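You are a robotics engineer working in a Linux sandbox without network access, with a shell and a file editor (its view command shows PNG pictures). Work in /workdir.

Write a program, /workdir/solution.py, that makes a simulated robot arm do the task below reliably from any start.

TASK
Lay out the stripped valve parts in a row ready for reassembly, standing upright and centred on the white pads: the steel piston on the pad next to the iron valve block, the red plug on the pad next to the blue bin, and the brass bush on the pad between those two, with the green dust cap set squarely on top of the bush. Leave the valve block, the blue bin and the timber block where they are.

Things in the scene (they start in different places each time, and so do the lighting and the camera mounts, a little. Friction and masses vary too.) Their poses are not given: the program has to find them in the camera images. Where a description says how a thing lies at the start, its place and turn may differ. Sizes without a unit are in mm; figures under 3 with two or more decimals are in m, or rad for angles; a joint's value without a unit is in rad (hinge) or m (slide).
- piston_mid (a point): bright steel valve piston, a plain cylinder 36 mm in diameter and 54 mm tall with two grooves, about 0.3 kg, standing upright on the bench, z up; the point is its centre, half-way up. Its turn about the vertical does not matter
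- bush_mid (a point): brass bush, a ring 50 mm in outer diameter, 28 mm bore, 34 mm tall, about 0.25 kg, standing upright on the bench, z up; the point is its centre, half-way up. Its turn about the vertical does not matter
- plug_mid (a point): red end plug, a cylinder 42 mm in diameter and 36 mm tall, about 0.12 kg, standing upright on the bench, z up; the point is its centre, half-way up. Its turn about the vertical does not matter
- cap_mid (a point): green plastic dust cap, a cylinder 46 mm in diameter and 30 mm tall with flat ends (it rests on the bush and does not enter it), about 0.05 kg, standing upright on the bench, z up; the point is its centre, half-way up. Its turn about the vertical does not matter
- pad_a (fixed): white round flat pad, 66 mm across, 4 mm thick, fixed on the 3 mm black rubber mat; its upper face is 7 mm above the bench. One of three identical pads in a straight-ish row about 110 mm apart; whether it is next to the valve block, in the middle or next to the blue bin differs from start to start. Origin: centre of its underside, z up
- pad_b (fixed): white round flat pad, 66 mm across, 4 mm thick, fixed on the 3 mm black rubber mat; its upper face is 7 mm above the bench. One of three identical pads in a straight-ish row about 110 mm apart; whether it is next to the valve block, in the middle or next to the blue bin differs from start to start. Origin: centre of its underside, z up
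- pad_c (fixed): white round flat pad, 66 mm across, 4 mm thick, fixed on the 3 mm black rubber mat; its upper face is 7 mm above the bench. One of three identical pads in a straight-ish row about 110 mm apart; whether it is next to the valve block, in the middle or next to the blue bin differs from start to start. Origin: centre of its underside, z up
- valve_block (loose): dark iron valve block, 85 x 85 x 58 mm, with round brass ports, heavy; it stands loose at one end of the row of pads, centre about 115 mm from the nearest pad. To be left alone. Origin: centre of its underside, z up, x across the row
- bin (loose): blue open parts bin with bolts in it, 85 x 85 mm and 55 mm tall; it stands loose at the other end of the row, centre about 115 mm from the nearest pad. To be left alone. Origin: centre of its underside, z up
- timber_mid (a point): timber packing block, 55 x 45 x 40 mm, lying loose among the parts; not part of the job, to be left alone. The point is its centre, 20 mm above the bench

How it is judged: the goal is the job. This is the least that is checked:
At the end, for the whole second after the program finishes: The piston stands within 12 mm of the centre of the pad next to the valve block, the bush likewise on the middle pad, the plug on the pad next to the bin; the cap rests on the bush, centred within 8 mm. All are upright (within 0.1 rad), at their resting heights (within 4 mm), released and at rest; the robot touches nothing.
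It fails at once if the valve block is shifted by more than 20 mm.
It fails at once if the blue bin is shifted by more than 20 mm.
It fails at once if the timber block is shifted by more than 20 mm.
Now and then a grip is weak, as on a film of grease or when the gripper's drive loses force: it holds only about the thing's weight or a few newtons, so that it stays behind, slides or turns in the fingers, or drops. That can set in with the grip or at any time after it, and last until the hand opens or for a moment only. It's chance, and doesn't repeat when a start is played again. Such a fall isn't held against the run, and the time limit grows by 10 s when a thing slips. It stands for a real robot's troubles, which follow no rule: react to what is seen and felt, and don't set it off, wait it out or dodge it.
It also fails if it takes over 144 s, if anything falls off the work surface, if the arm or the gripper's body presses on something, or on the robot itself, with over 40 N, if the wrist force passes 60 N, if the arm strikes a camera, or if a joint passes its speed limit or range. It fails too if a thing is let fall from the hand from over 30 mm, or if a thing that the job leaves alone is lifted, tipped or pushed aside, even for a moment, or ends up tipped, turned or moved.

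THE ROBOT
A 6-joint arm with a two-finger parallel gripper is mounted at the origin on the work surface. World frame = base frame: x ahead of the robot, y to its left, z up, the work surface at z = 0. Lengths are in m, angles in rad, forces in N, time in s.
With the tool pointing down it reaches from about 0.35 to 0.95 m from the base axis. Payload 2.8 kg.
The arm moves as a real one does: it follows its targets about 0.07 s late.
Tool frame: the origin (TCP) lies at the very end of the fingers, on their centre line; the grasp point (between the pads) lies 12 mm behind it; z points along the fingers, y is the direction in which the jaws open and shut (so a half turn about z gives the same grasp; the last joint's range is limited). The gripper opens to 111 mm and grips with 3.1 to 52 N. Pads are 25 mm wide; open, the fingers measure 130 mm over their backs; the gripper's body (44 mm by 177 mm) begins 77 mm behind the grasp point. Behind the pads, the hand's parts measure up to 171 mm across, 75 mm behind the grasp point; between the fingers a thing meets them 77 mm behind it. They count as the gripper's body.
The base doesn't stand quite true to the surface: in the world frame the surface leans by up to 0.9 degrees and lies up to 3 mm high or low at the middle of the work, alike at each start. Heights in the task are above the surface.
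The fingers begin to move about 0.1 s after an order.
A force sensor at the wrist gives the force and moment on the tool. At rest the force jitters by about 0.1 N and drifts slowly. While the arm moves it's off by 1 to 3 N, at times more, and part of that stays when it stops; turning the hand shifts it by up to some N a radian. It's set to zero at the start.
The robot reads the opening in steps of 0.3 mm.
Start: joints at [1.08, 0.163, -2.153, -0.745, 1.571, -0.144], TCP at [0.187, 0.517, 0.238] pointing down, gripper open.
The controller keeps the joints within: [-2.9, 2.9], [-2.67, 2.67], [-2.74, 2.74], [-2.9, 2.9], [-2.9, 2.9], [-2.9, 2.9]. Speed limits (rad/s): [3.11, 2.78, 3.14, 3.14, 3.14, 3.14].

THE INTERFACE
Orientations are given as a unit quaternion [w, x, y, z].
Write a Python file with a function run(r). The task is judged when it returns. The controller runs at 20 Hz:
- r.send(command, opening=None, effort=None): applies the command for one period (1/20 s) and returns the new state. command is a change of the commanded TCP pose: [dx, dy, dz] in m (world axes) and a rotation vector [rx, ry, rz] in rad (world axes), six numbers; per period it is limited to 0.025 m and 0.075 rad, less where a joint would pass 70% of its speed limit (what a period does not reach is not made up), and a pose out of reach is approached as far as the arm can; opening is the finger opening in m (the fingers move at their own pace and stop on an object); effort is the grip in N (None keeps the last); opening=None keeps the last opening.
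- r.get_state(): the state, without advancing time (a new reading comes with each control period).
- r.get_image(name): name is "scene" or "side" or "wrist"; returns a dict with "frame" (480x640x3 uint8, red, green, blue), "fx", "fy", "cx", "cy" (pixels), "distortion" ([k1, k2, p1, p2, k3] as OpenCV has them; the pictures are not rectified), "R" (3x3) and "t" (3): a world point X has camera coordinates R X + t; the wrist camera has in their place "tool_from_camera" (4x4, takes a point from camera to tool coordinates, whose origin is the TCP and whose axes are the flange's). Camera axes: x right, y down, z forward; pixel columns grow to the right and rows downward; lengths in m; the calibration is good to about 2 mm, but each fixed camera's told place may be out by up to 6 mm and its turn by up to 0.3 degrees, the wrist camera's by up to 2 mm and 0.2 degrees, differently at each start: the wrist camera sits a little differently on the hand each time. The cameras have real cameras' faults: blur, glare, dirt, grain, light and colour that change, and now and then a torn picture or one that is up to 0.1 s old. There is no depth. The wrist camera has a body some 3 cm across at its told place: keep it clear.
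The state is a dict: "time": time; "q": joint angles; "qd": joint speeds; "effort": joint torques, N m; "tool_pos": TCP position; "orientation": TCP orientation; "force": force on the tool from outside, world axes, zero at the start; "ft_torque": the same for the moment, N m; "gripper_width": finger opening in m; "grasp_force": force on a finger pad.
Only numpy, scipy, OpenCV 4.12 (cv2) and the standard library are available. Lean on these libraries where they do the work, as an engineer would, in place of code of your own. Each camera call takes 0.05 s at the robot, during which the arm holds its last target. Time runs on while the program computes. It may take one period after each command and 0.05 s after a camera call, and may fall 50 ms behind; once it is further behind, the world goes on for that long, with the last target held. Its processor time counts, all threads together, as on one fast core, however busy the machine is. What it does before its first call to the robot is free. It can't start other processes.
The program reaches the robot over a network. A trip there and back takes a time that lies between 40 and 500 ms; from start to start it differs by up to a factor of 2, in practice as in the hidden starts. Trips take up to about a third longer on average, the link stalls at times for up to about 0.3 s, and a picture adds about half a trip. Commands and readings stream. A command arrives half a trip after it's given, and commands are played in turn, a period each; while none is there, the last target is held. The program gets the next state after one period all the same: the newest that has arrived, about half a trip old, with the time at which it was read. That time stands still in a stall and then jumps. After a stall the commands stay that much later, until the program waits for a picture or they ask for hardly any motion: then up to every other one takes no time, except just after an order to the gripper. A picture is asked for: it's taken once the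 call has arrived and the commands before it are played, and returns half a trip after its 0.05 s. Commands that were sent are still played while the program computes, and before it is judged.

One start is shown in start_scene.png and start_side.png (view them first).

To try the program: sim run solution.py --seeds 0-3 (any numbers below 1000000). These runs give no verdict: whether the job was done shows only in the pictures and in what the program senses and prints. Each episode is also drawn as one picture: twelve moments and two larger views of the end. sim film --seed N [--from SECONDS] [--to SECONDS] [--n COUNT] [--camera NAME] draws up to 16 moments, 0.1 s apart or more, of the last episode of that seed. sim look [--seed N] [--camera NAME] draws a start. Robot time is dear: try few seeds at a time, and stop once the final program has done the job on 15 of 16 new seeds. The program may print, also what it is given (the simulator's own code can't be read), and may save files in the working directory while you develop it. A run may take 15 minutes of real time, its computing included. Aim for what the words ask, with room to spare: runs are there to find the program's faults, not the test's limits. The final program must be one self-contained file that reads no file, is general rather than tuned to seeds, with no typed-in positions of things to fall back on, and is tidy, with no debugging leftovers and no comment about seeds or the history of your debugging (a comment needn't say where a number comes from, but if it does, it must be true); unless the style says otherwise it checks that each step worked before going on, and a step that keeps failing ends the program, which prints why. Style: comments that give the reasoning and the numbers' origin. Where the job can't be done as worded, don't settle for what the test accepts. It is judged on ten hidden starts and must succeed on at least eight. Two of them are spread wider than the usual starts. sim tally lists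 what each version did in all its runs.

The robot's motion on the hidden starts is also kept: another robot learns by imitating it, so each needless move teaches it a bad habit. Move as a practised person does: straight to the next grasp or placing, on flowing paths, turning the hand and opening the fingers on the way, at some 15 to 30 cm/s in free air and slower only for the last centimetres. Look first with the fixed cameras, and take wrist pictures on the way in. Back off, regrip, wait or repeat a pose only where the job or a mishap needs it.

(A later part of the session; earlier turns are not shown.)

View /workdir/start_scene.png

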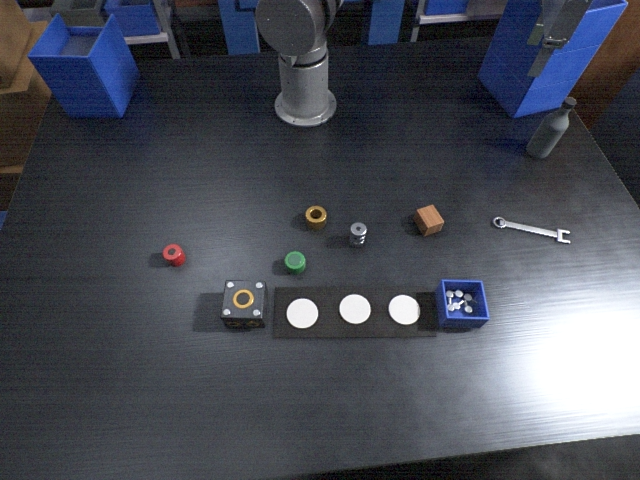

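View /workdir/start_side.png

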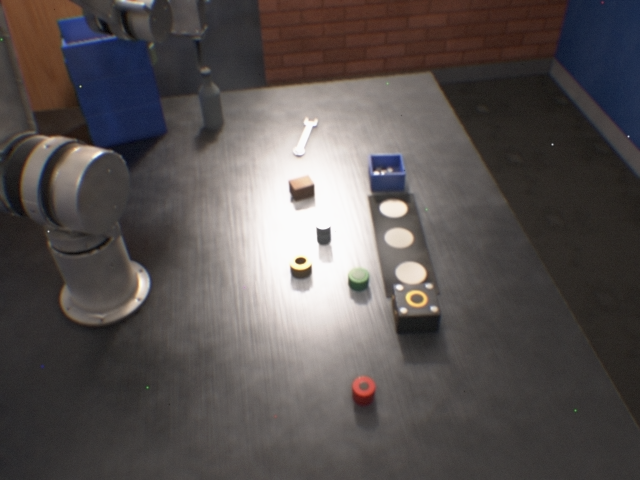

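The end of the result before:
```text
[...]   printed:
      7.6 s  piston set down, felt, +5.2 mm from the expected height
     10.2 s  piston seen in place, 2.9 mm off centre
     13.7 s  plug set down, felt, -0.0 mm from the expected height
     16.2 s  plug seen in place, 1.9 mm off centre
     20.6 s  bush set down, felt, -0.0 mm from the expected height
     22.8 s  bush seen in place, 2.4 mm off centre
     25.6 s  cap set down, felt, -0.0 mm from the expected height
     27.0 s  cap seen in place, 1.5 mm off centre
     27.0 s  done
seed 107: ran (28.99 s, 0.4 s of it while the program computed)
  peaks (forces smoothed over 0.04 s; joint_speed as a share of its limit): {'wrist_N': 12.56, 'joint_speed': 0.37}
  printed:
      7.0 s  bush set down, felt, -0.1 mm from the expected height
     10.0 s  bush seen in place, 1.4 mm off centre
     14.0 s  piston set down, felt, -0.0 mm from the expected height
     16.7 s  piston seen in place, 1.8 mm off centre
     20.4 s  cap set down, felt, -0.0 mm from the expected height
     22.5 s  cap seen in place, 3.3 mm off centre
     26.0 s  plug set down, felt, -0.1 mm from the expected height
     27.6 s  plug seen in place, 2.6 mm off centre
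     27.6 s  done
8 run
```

```bash
cd /workdir; sim run solution.py --seeds 108-115 | grep -v drawn; python3 - <<'E'
import cv2,glob,numpy as np,os
for k,rng in enumerate((range(100,108),range(108,116))):
    o=[]
    for s in rng:
        m=cv2.imread(sorted(glob.glob(f'pics/film_*_{s}.png'),key=os.path.getmtime)[-1])
        a=cv2.resize(m[70:190,60:250],(356,225),interpolation=cv2.INTER_CUBIC); b=cv2.resize(m[520:640,960:1150],(356,225),interpolation=cv2.INTER_CUBIC)
        t=np.hstack([np.vstack([a,b]),m[675:1125,800:1150],cv2.resize(m[675:1025,:600],(294,450))*0][:2]); cv2.putText(t,str(s),(5,20),0,.7,(0,255,255),2); o.append(t)
    o.append(o[0]*0)
    cv2.imwrite(f'e{k}.png',np.vstack([np.hstack(o[i:i+3]) for i in (0,3,6)]))
E
```

View /workdir/e0.png

View /workdir/e1.png

```text
seed 108: ran (28.85 s, 0.36 s of it while the program computed)
  peaks (forces smoothed over 0.04 s; joint_speed as a share of its limit): {'wrist_N': 13.19, 'joint_speed': 0.3}
  printed:
      6.8 s  bush set down, felt, +0.1 mm from the expected height
      9.3 s  bush seen in place, 1.5 mm off centre
     13.0 s  piston set down, felt, -0.0 mm from the expected height
     16.0 s  piston seen in place, 3.8 mm off centre
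     19.6 s  cap set down, felt, +0.0 mm from the expected height
     22.2 s  cap seen in place, 2.0 mm off centre
     25.8 s  plug set down, felt, -0.0 mm from the expected height
     27.5 s  plug seen in place, 1.5 mm off centre
     27.5 s  done
seed 109: ran (33.92 s, 0.39 s of it while the program computed)
  peaks (forces smoothed over 0.04 s; joint_speed as a share of its limit): {'wrist_N': 17.14, 'joint_speed': 0.23}
  printed:
      7.5 s  plug set down, felt, -0.0 mm from the expected height
     10.1 s  plug seen in place, 1.3 mm off centre
     14.3 s  bush set down, felt, -0.1 mm from the expected height
     17.1 s  bush seen in place, 2.9 mm off centre
     19.3 s  piston slipped out of the fingers
     24.5 s  piston set down, felt, -0.0 mm from the expected height
     27.2 s  piston seen in place, 2.9 mm off centre
     31.0 s  cap set down, felt, -0.1 mm from the expected height
     32.5 s  cap seen in place, 1.0 mm off centre
     32.5 s  done
seed 110: ran (28.97 s, 0.41 s of it while the program computed)
  peaks (forces smoothed over 0.04 s; joint_speed as a share of its limit): {'wrist_N': 17.5, 'joint_speed': 0.3}
  printed:
      6.9 s  bush set down, felt, +0.0 mm from the expected height
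      9.3 s  bush seen in place, 2.3 mm off centre
     13.0 s  plug set down, felt, -0.0 mm from the expected height
     15.5 s  plug seen in place, 0.7 mm off centre
     19.5 s  piston set down, felt, -0.0 mm from the expected height
     22.5 s  piston seen in place, 1.6 mm off centre
     26.2 s  cap set down, felt, -0.1 mm from the expected height
     27.6 s  cap seen in place, 2.7 mm off centre
     27.6 s  done
seed 111: ran (27.3 s, 0.38 s of it while the program computed)
  peaks (forces smoothed over 0.04 s; joint_speed as a share of its limit): {'wrist_N': 12.56, 'joint_speed': 0.25}
  printed:
      6.5 s  bush set down, felt, +0.0 mm from the expected height
      8.9 s  bush seen in place, 0.8 mm off centre
     12.7 s  plug set down, felt, -0.0 mm from the expected height
     14.8 s  plug seen in place, 3.9 mm off centre
     18.8 s  piston set down, felt, -0.0 mm from the expected height
     21.2 s  piston seen in place, 2.0 mm off centre
     24.5 s  cap set down, felt, -0.0 mm from the expected height
     25.9 s  cap seen in place, 0.5 mm off centre
     25.9 s  done
seed 112: ran (29.2 s, 0.38 s of it while the program computed)
  peaks (forces smoothed over 0.04 s; joint_speed as a share of its limit): {'wrist_N': 18.06, 'joint_speed': 0.27}
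  printed:
      6.4 s  bush set down, felt, -0.1 mm from the expected height
      8.5 s  bush seen in place, 1.5 mm off centre
     11.8 s  piston set down, felt, -0.0 mm from the expected height
     14.8 s  piston seen in place, 2.2 mm off centre
     19.5 s  cap set down, felt, -0.1 mm from the expected height
     22.5 s  cap seen in place, 1.5 mm off centre
     26.3 s  plug set down, felt, -0.1 mm from the expected height
     27.8 s  plug seen in place, 0.7 mm off centre
     27.8 s  done
seed 113: ran (27.12 s, 0.42 s of it while the program computed)
  peaks (forces smoothed over 0.04 s; joint_speed as a share of its limit): {'wrist_N': 12.14, 'joint_speed': 0.34}
  printed:
      6.5 s  bush set down, felt, -0.1 mm from the expected height
      8.9 s  bush seen in place, 1.7 mm off centre
     12.8 s  piston set down, felt, +0.0 mm from the expected height
     15.1 s  piston seen in place, 1.0 mm off centre
     18.9 s  plug set down, felt, -0.0 mm from the expected height
     21.2 s  plug seen in place, 1.1 mm off centre
     24.4 s  cap set down, felt, -0.1 mm from the expected height
     25.8 s  cap seen in place, 0.5 mm off centre
     25.8 s  done
seed 114: ran (26.4 s, 0.48 s of it while the program computed)
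  peaks (forces smoothed over 0.04 s; joint_speed as a share of its limit): {'wrist_N': 28.37, 'joint_speed': 0.26}
  printed:
      6.7 s  plug set down, felt, +4.1 mm from the expected height
      9.1 s  plug seen in place, 2.2 mm off centre
     13.5 s  piston set down, felt, -0.0 mm from the expected height
     15.4 s  piston seen in place, 3.2 mm off centre
     18.6 s  bush set down, felt, -0.1 mm from the expected height
     20.6 s  bush seen in place, 2.4 mm off centre
     23.8 s  cap set down, felt, -0.1 mm from the expected height
     25.1 s  cap seen in place, 2.0 mm off centre
     25.1 s  done
seed 115: ran (29.84 s, 0.42 s of it while the program computed)
  peaks (forces smoothed over 0.04 s; joint_speed as a share of its limit): {'wrist_N': 17.52, 'joint_speed': 0.27}
  printed:
     10.2 s  bush set down, felt, -0.1 mm from the expected height
     12.0 s  bush seen in place, 1.1 mm off centre
     15.6 s  plug set down, unfelt, -3.6 mm from the expected height
     17.5 s  plug seen in place, 0.7 mm off centre
     20.9 s  cap set down, felt, -0.0 mm from the expected height
     23.4 s  cap seen in place, 1.6 mm off centre
     26.8 s  piston set down, felt, -0.0 mm from the expected height
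     28.5 s  piston seen in place, 1.6 mm off centre
     28.5 s  done
8 run
```

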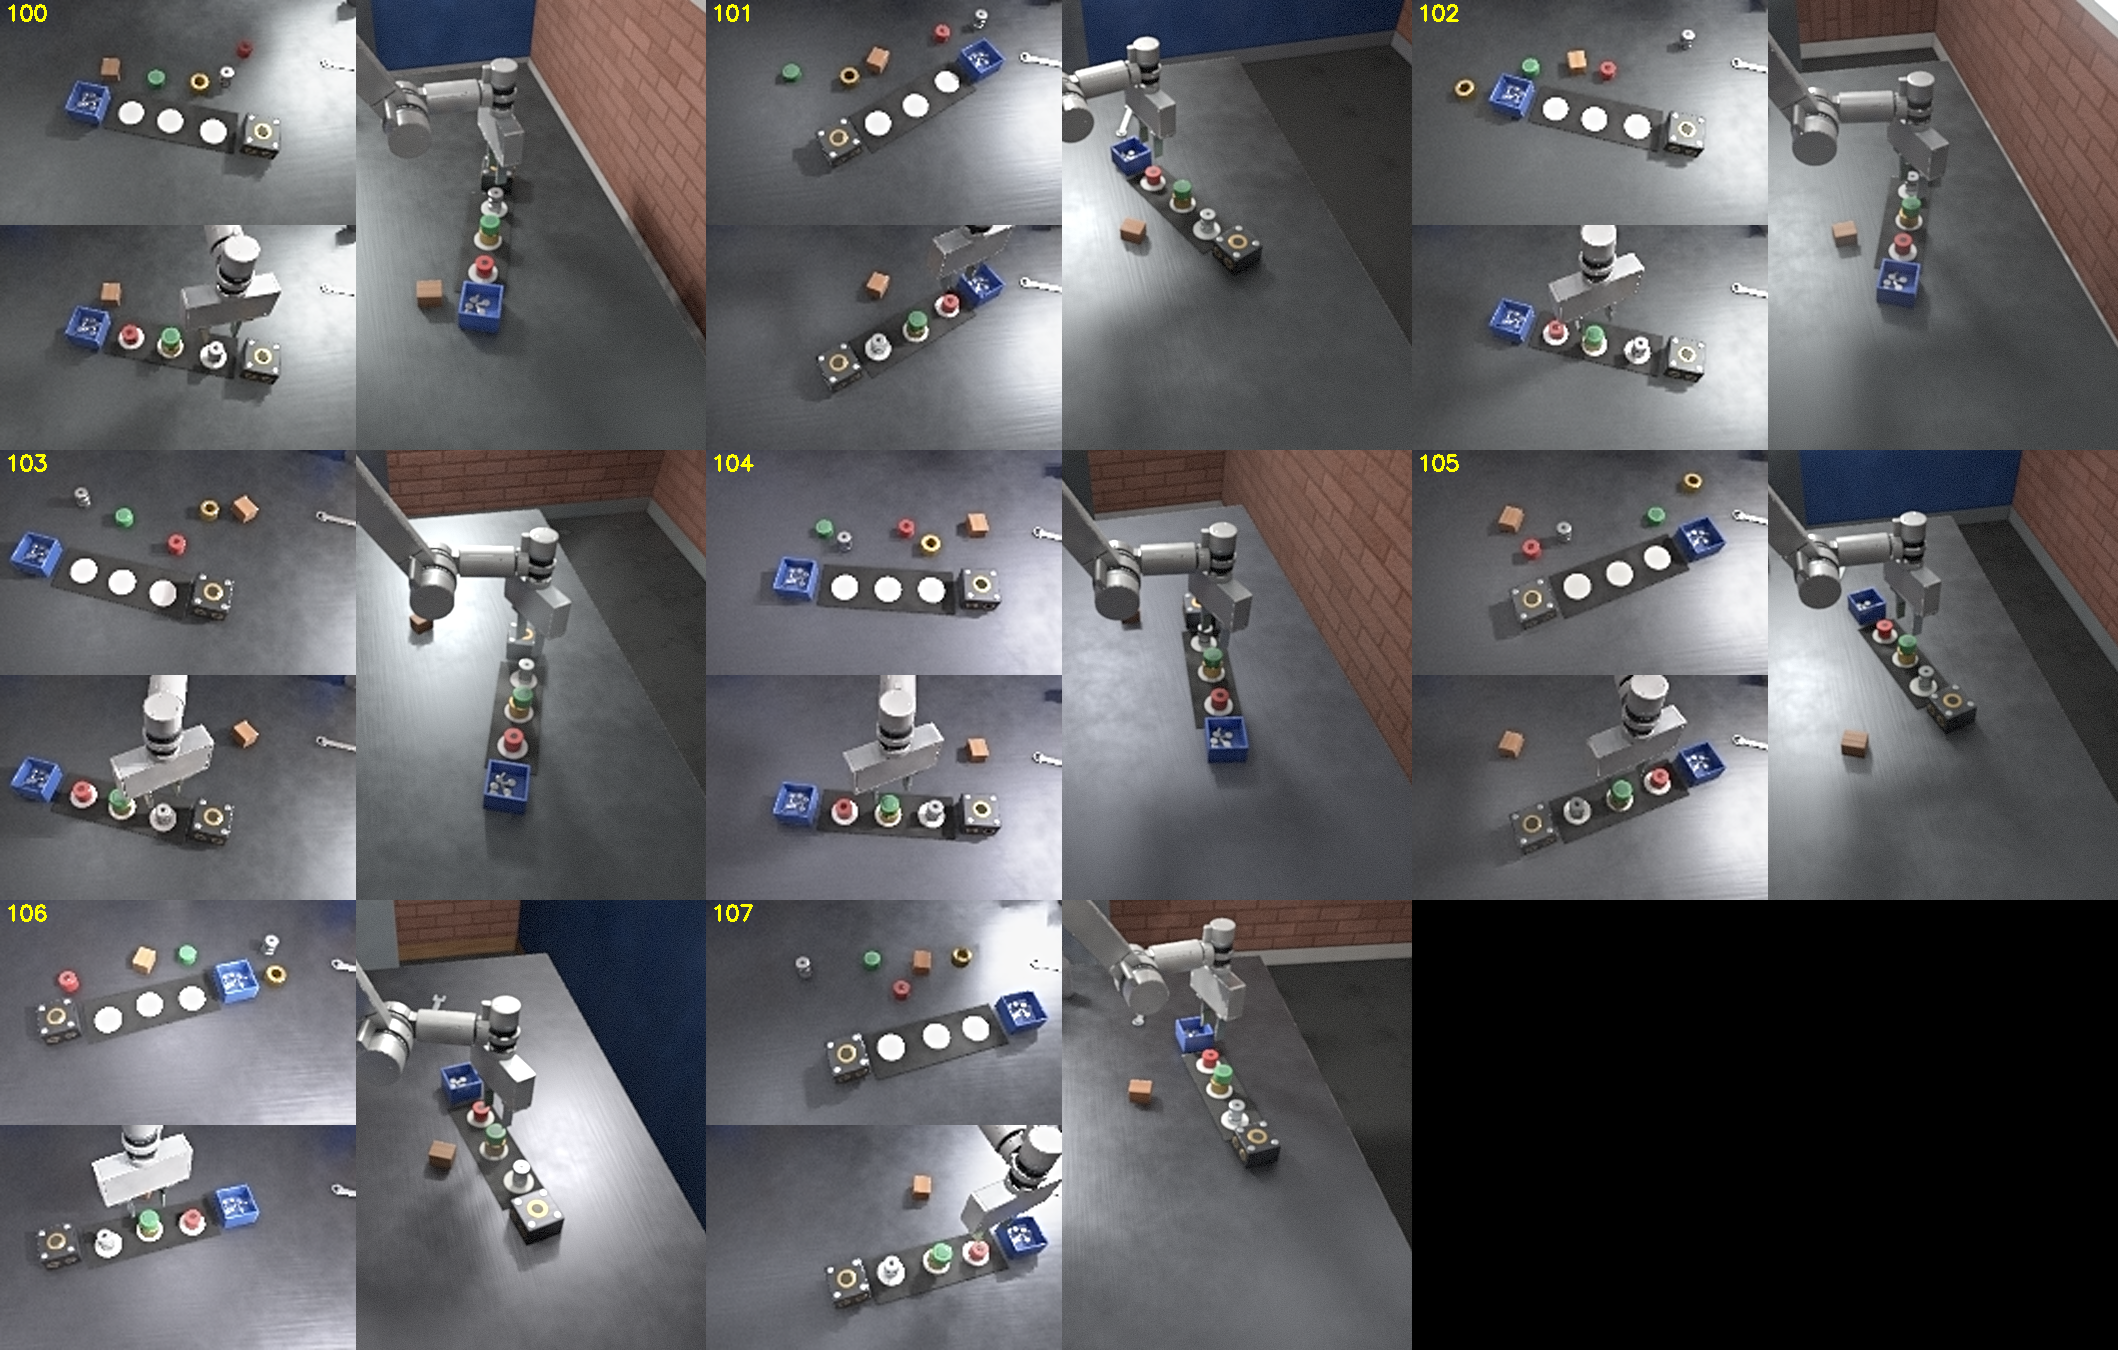

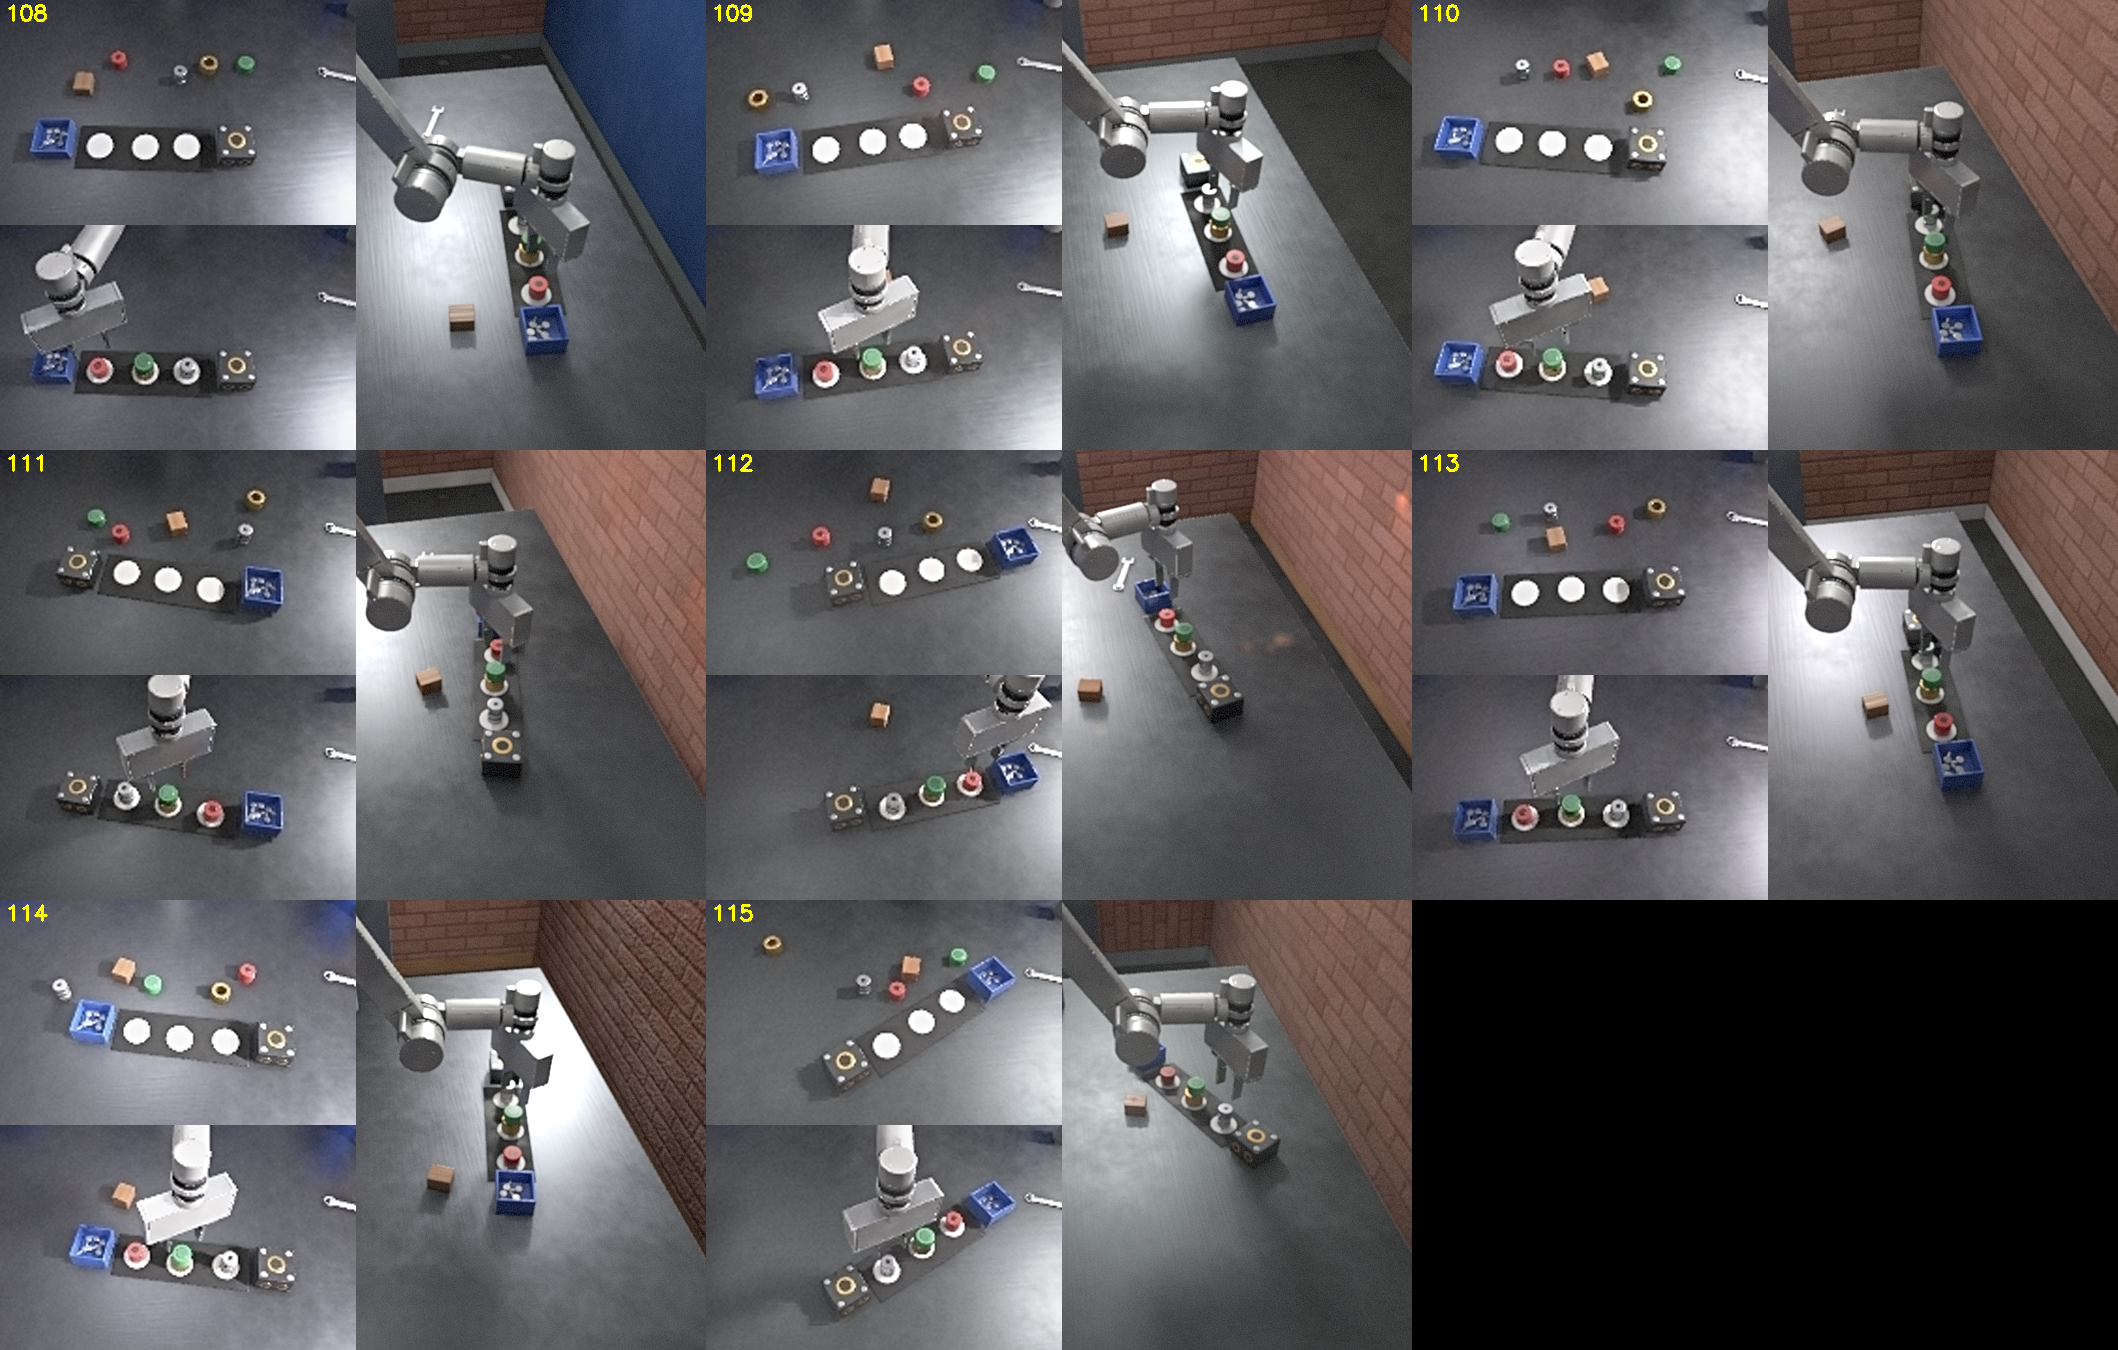

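```bash
cd /workdir; sim film --seed 115 --from 1 --to 10.5 --n 16 --camera scene; cp $(ls -t pics/part_* | head -1) m.png; sim tally | cut -c1-220; grep -nE "open\(|seed|pickle|DBG" solution.py
```

View /workdir/m.png

```text
picture: /workdir/pics/part_7_115.png
versions 1-1: 1 runs
version 2, probe2.py: 1 runs, on seeds 1; peak wrist force 63 N, highest fall 0 mm, largest shift of a thing to be left alone 0 mm
version 3, probe2.py: 1 runs, on seeds 1; peak wrist force 64 N, highest fall 0 mm, largest shift of a thing to be left alone 0 mm
version 4, probe.py: 20 runs, on seeds 2-21; peak wrist force 0 N, highest fall 0 mm, largest shift of a thing to be left alone 0 mm
version 5, dev.py: 15 runs, on seeds 1-7,11-18; peak wrist force 21 N, highest fall 0 mm, largest shift of a thing to be left alone 0 mm
version 6, inj.py: 3 runs, on seeds 8-10; peak wrist force 28 N, highest fall 630 mm, largest shift of a thing to be left alone 0 mm
version 7, inj.py: 3 runs, on seeds 19-21; peak wrist force 30 N, highest fall 41 mm, largest shift of a thing to be left alone 0 mm
version 8, inj2.py: 1 runs, on seeds 21; peak wrist force 25 N, highest fall 40 mm, largest shift of a thing to be left alone 0 mm
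version 9, inj3.py: 1 runs, on seeds 11; peak wrist force 20 N, highest fall 0 mm, largest shift of a thing to be left alone 0 mm
version 10, inj2.py: 1 runs, on seeds 21; peak wrist force 18 N, highest fall 33 mm, largest shift of a thing to be left alone 0 mm
version 11, inj3.py: 1 runs, on seeds 11; peak wrist force 19 N, highest fall 34 mm, largest shift of a thing to be left alone 0 mm
version 12, near.py: 1 runs, on seeds 12; peak wrist force 29 N, highest fall 0 mm, largest shift of a thing to be left alone 0 mm
version 13, solution.py as it stands: 16 runs, on seeds 100-115; peak wrist force 28 N, highest fall 0 mm, largest shift of a thing to be left alone 0 mm
```

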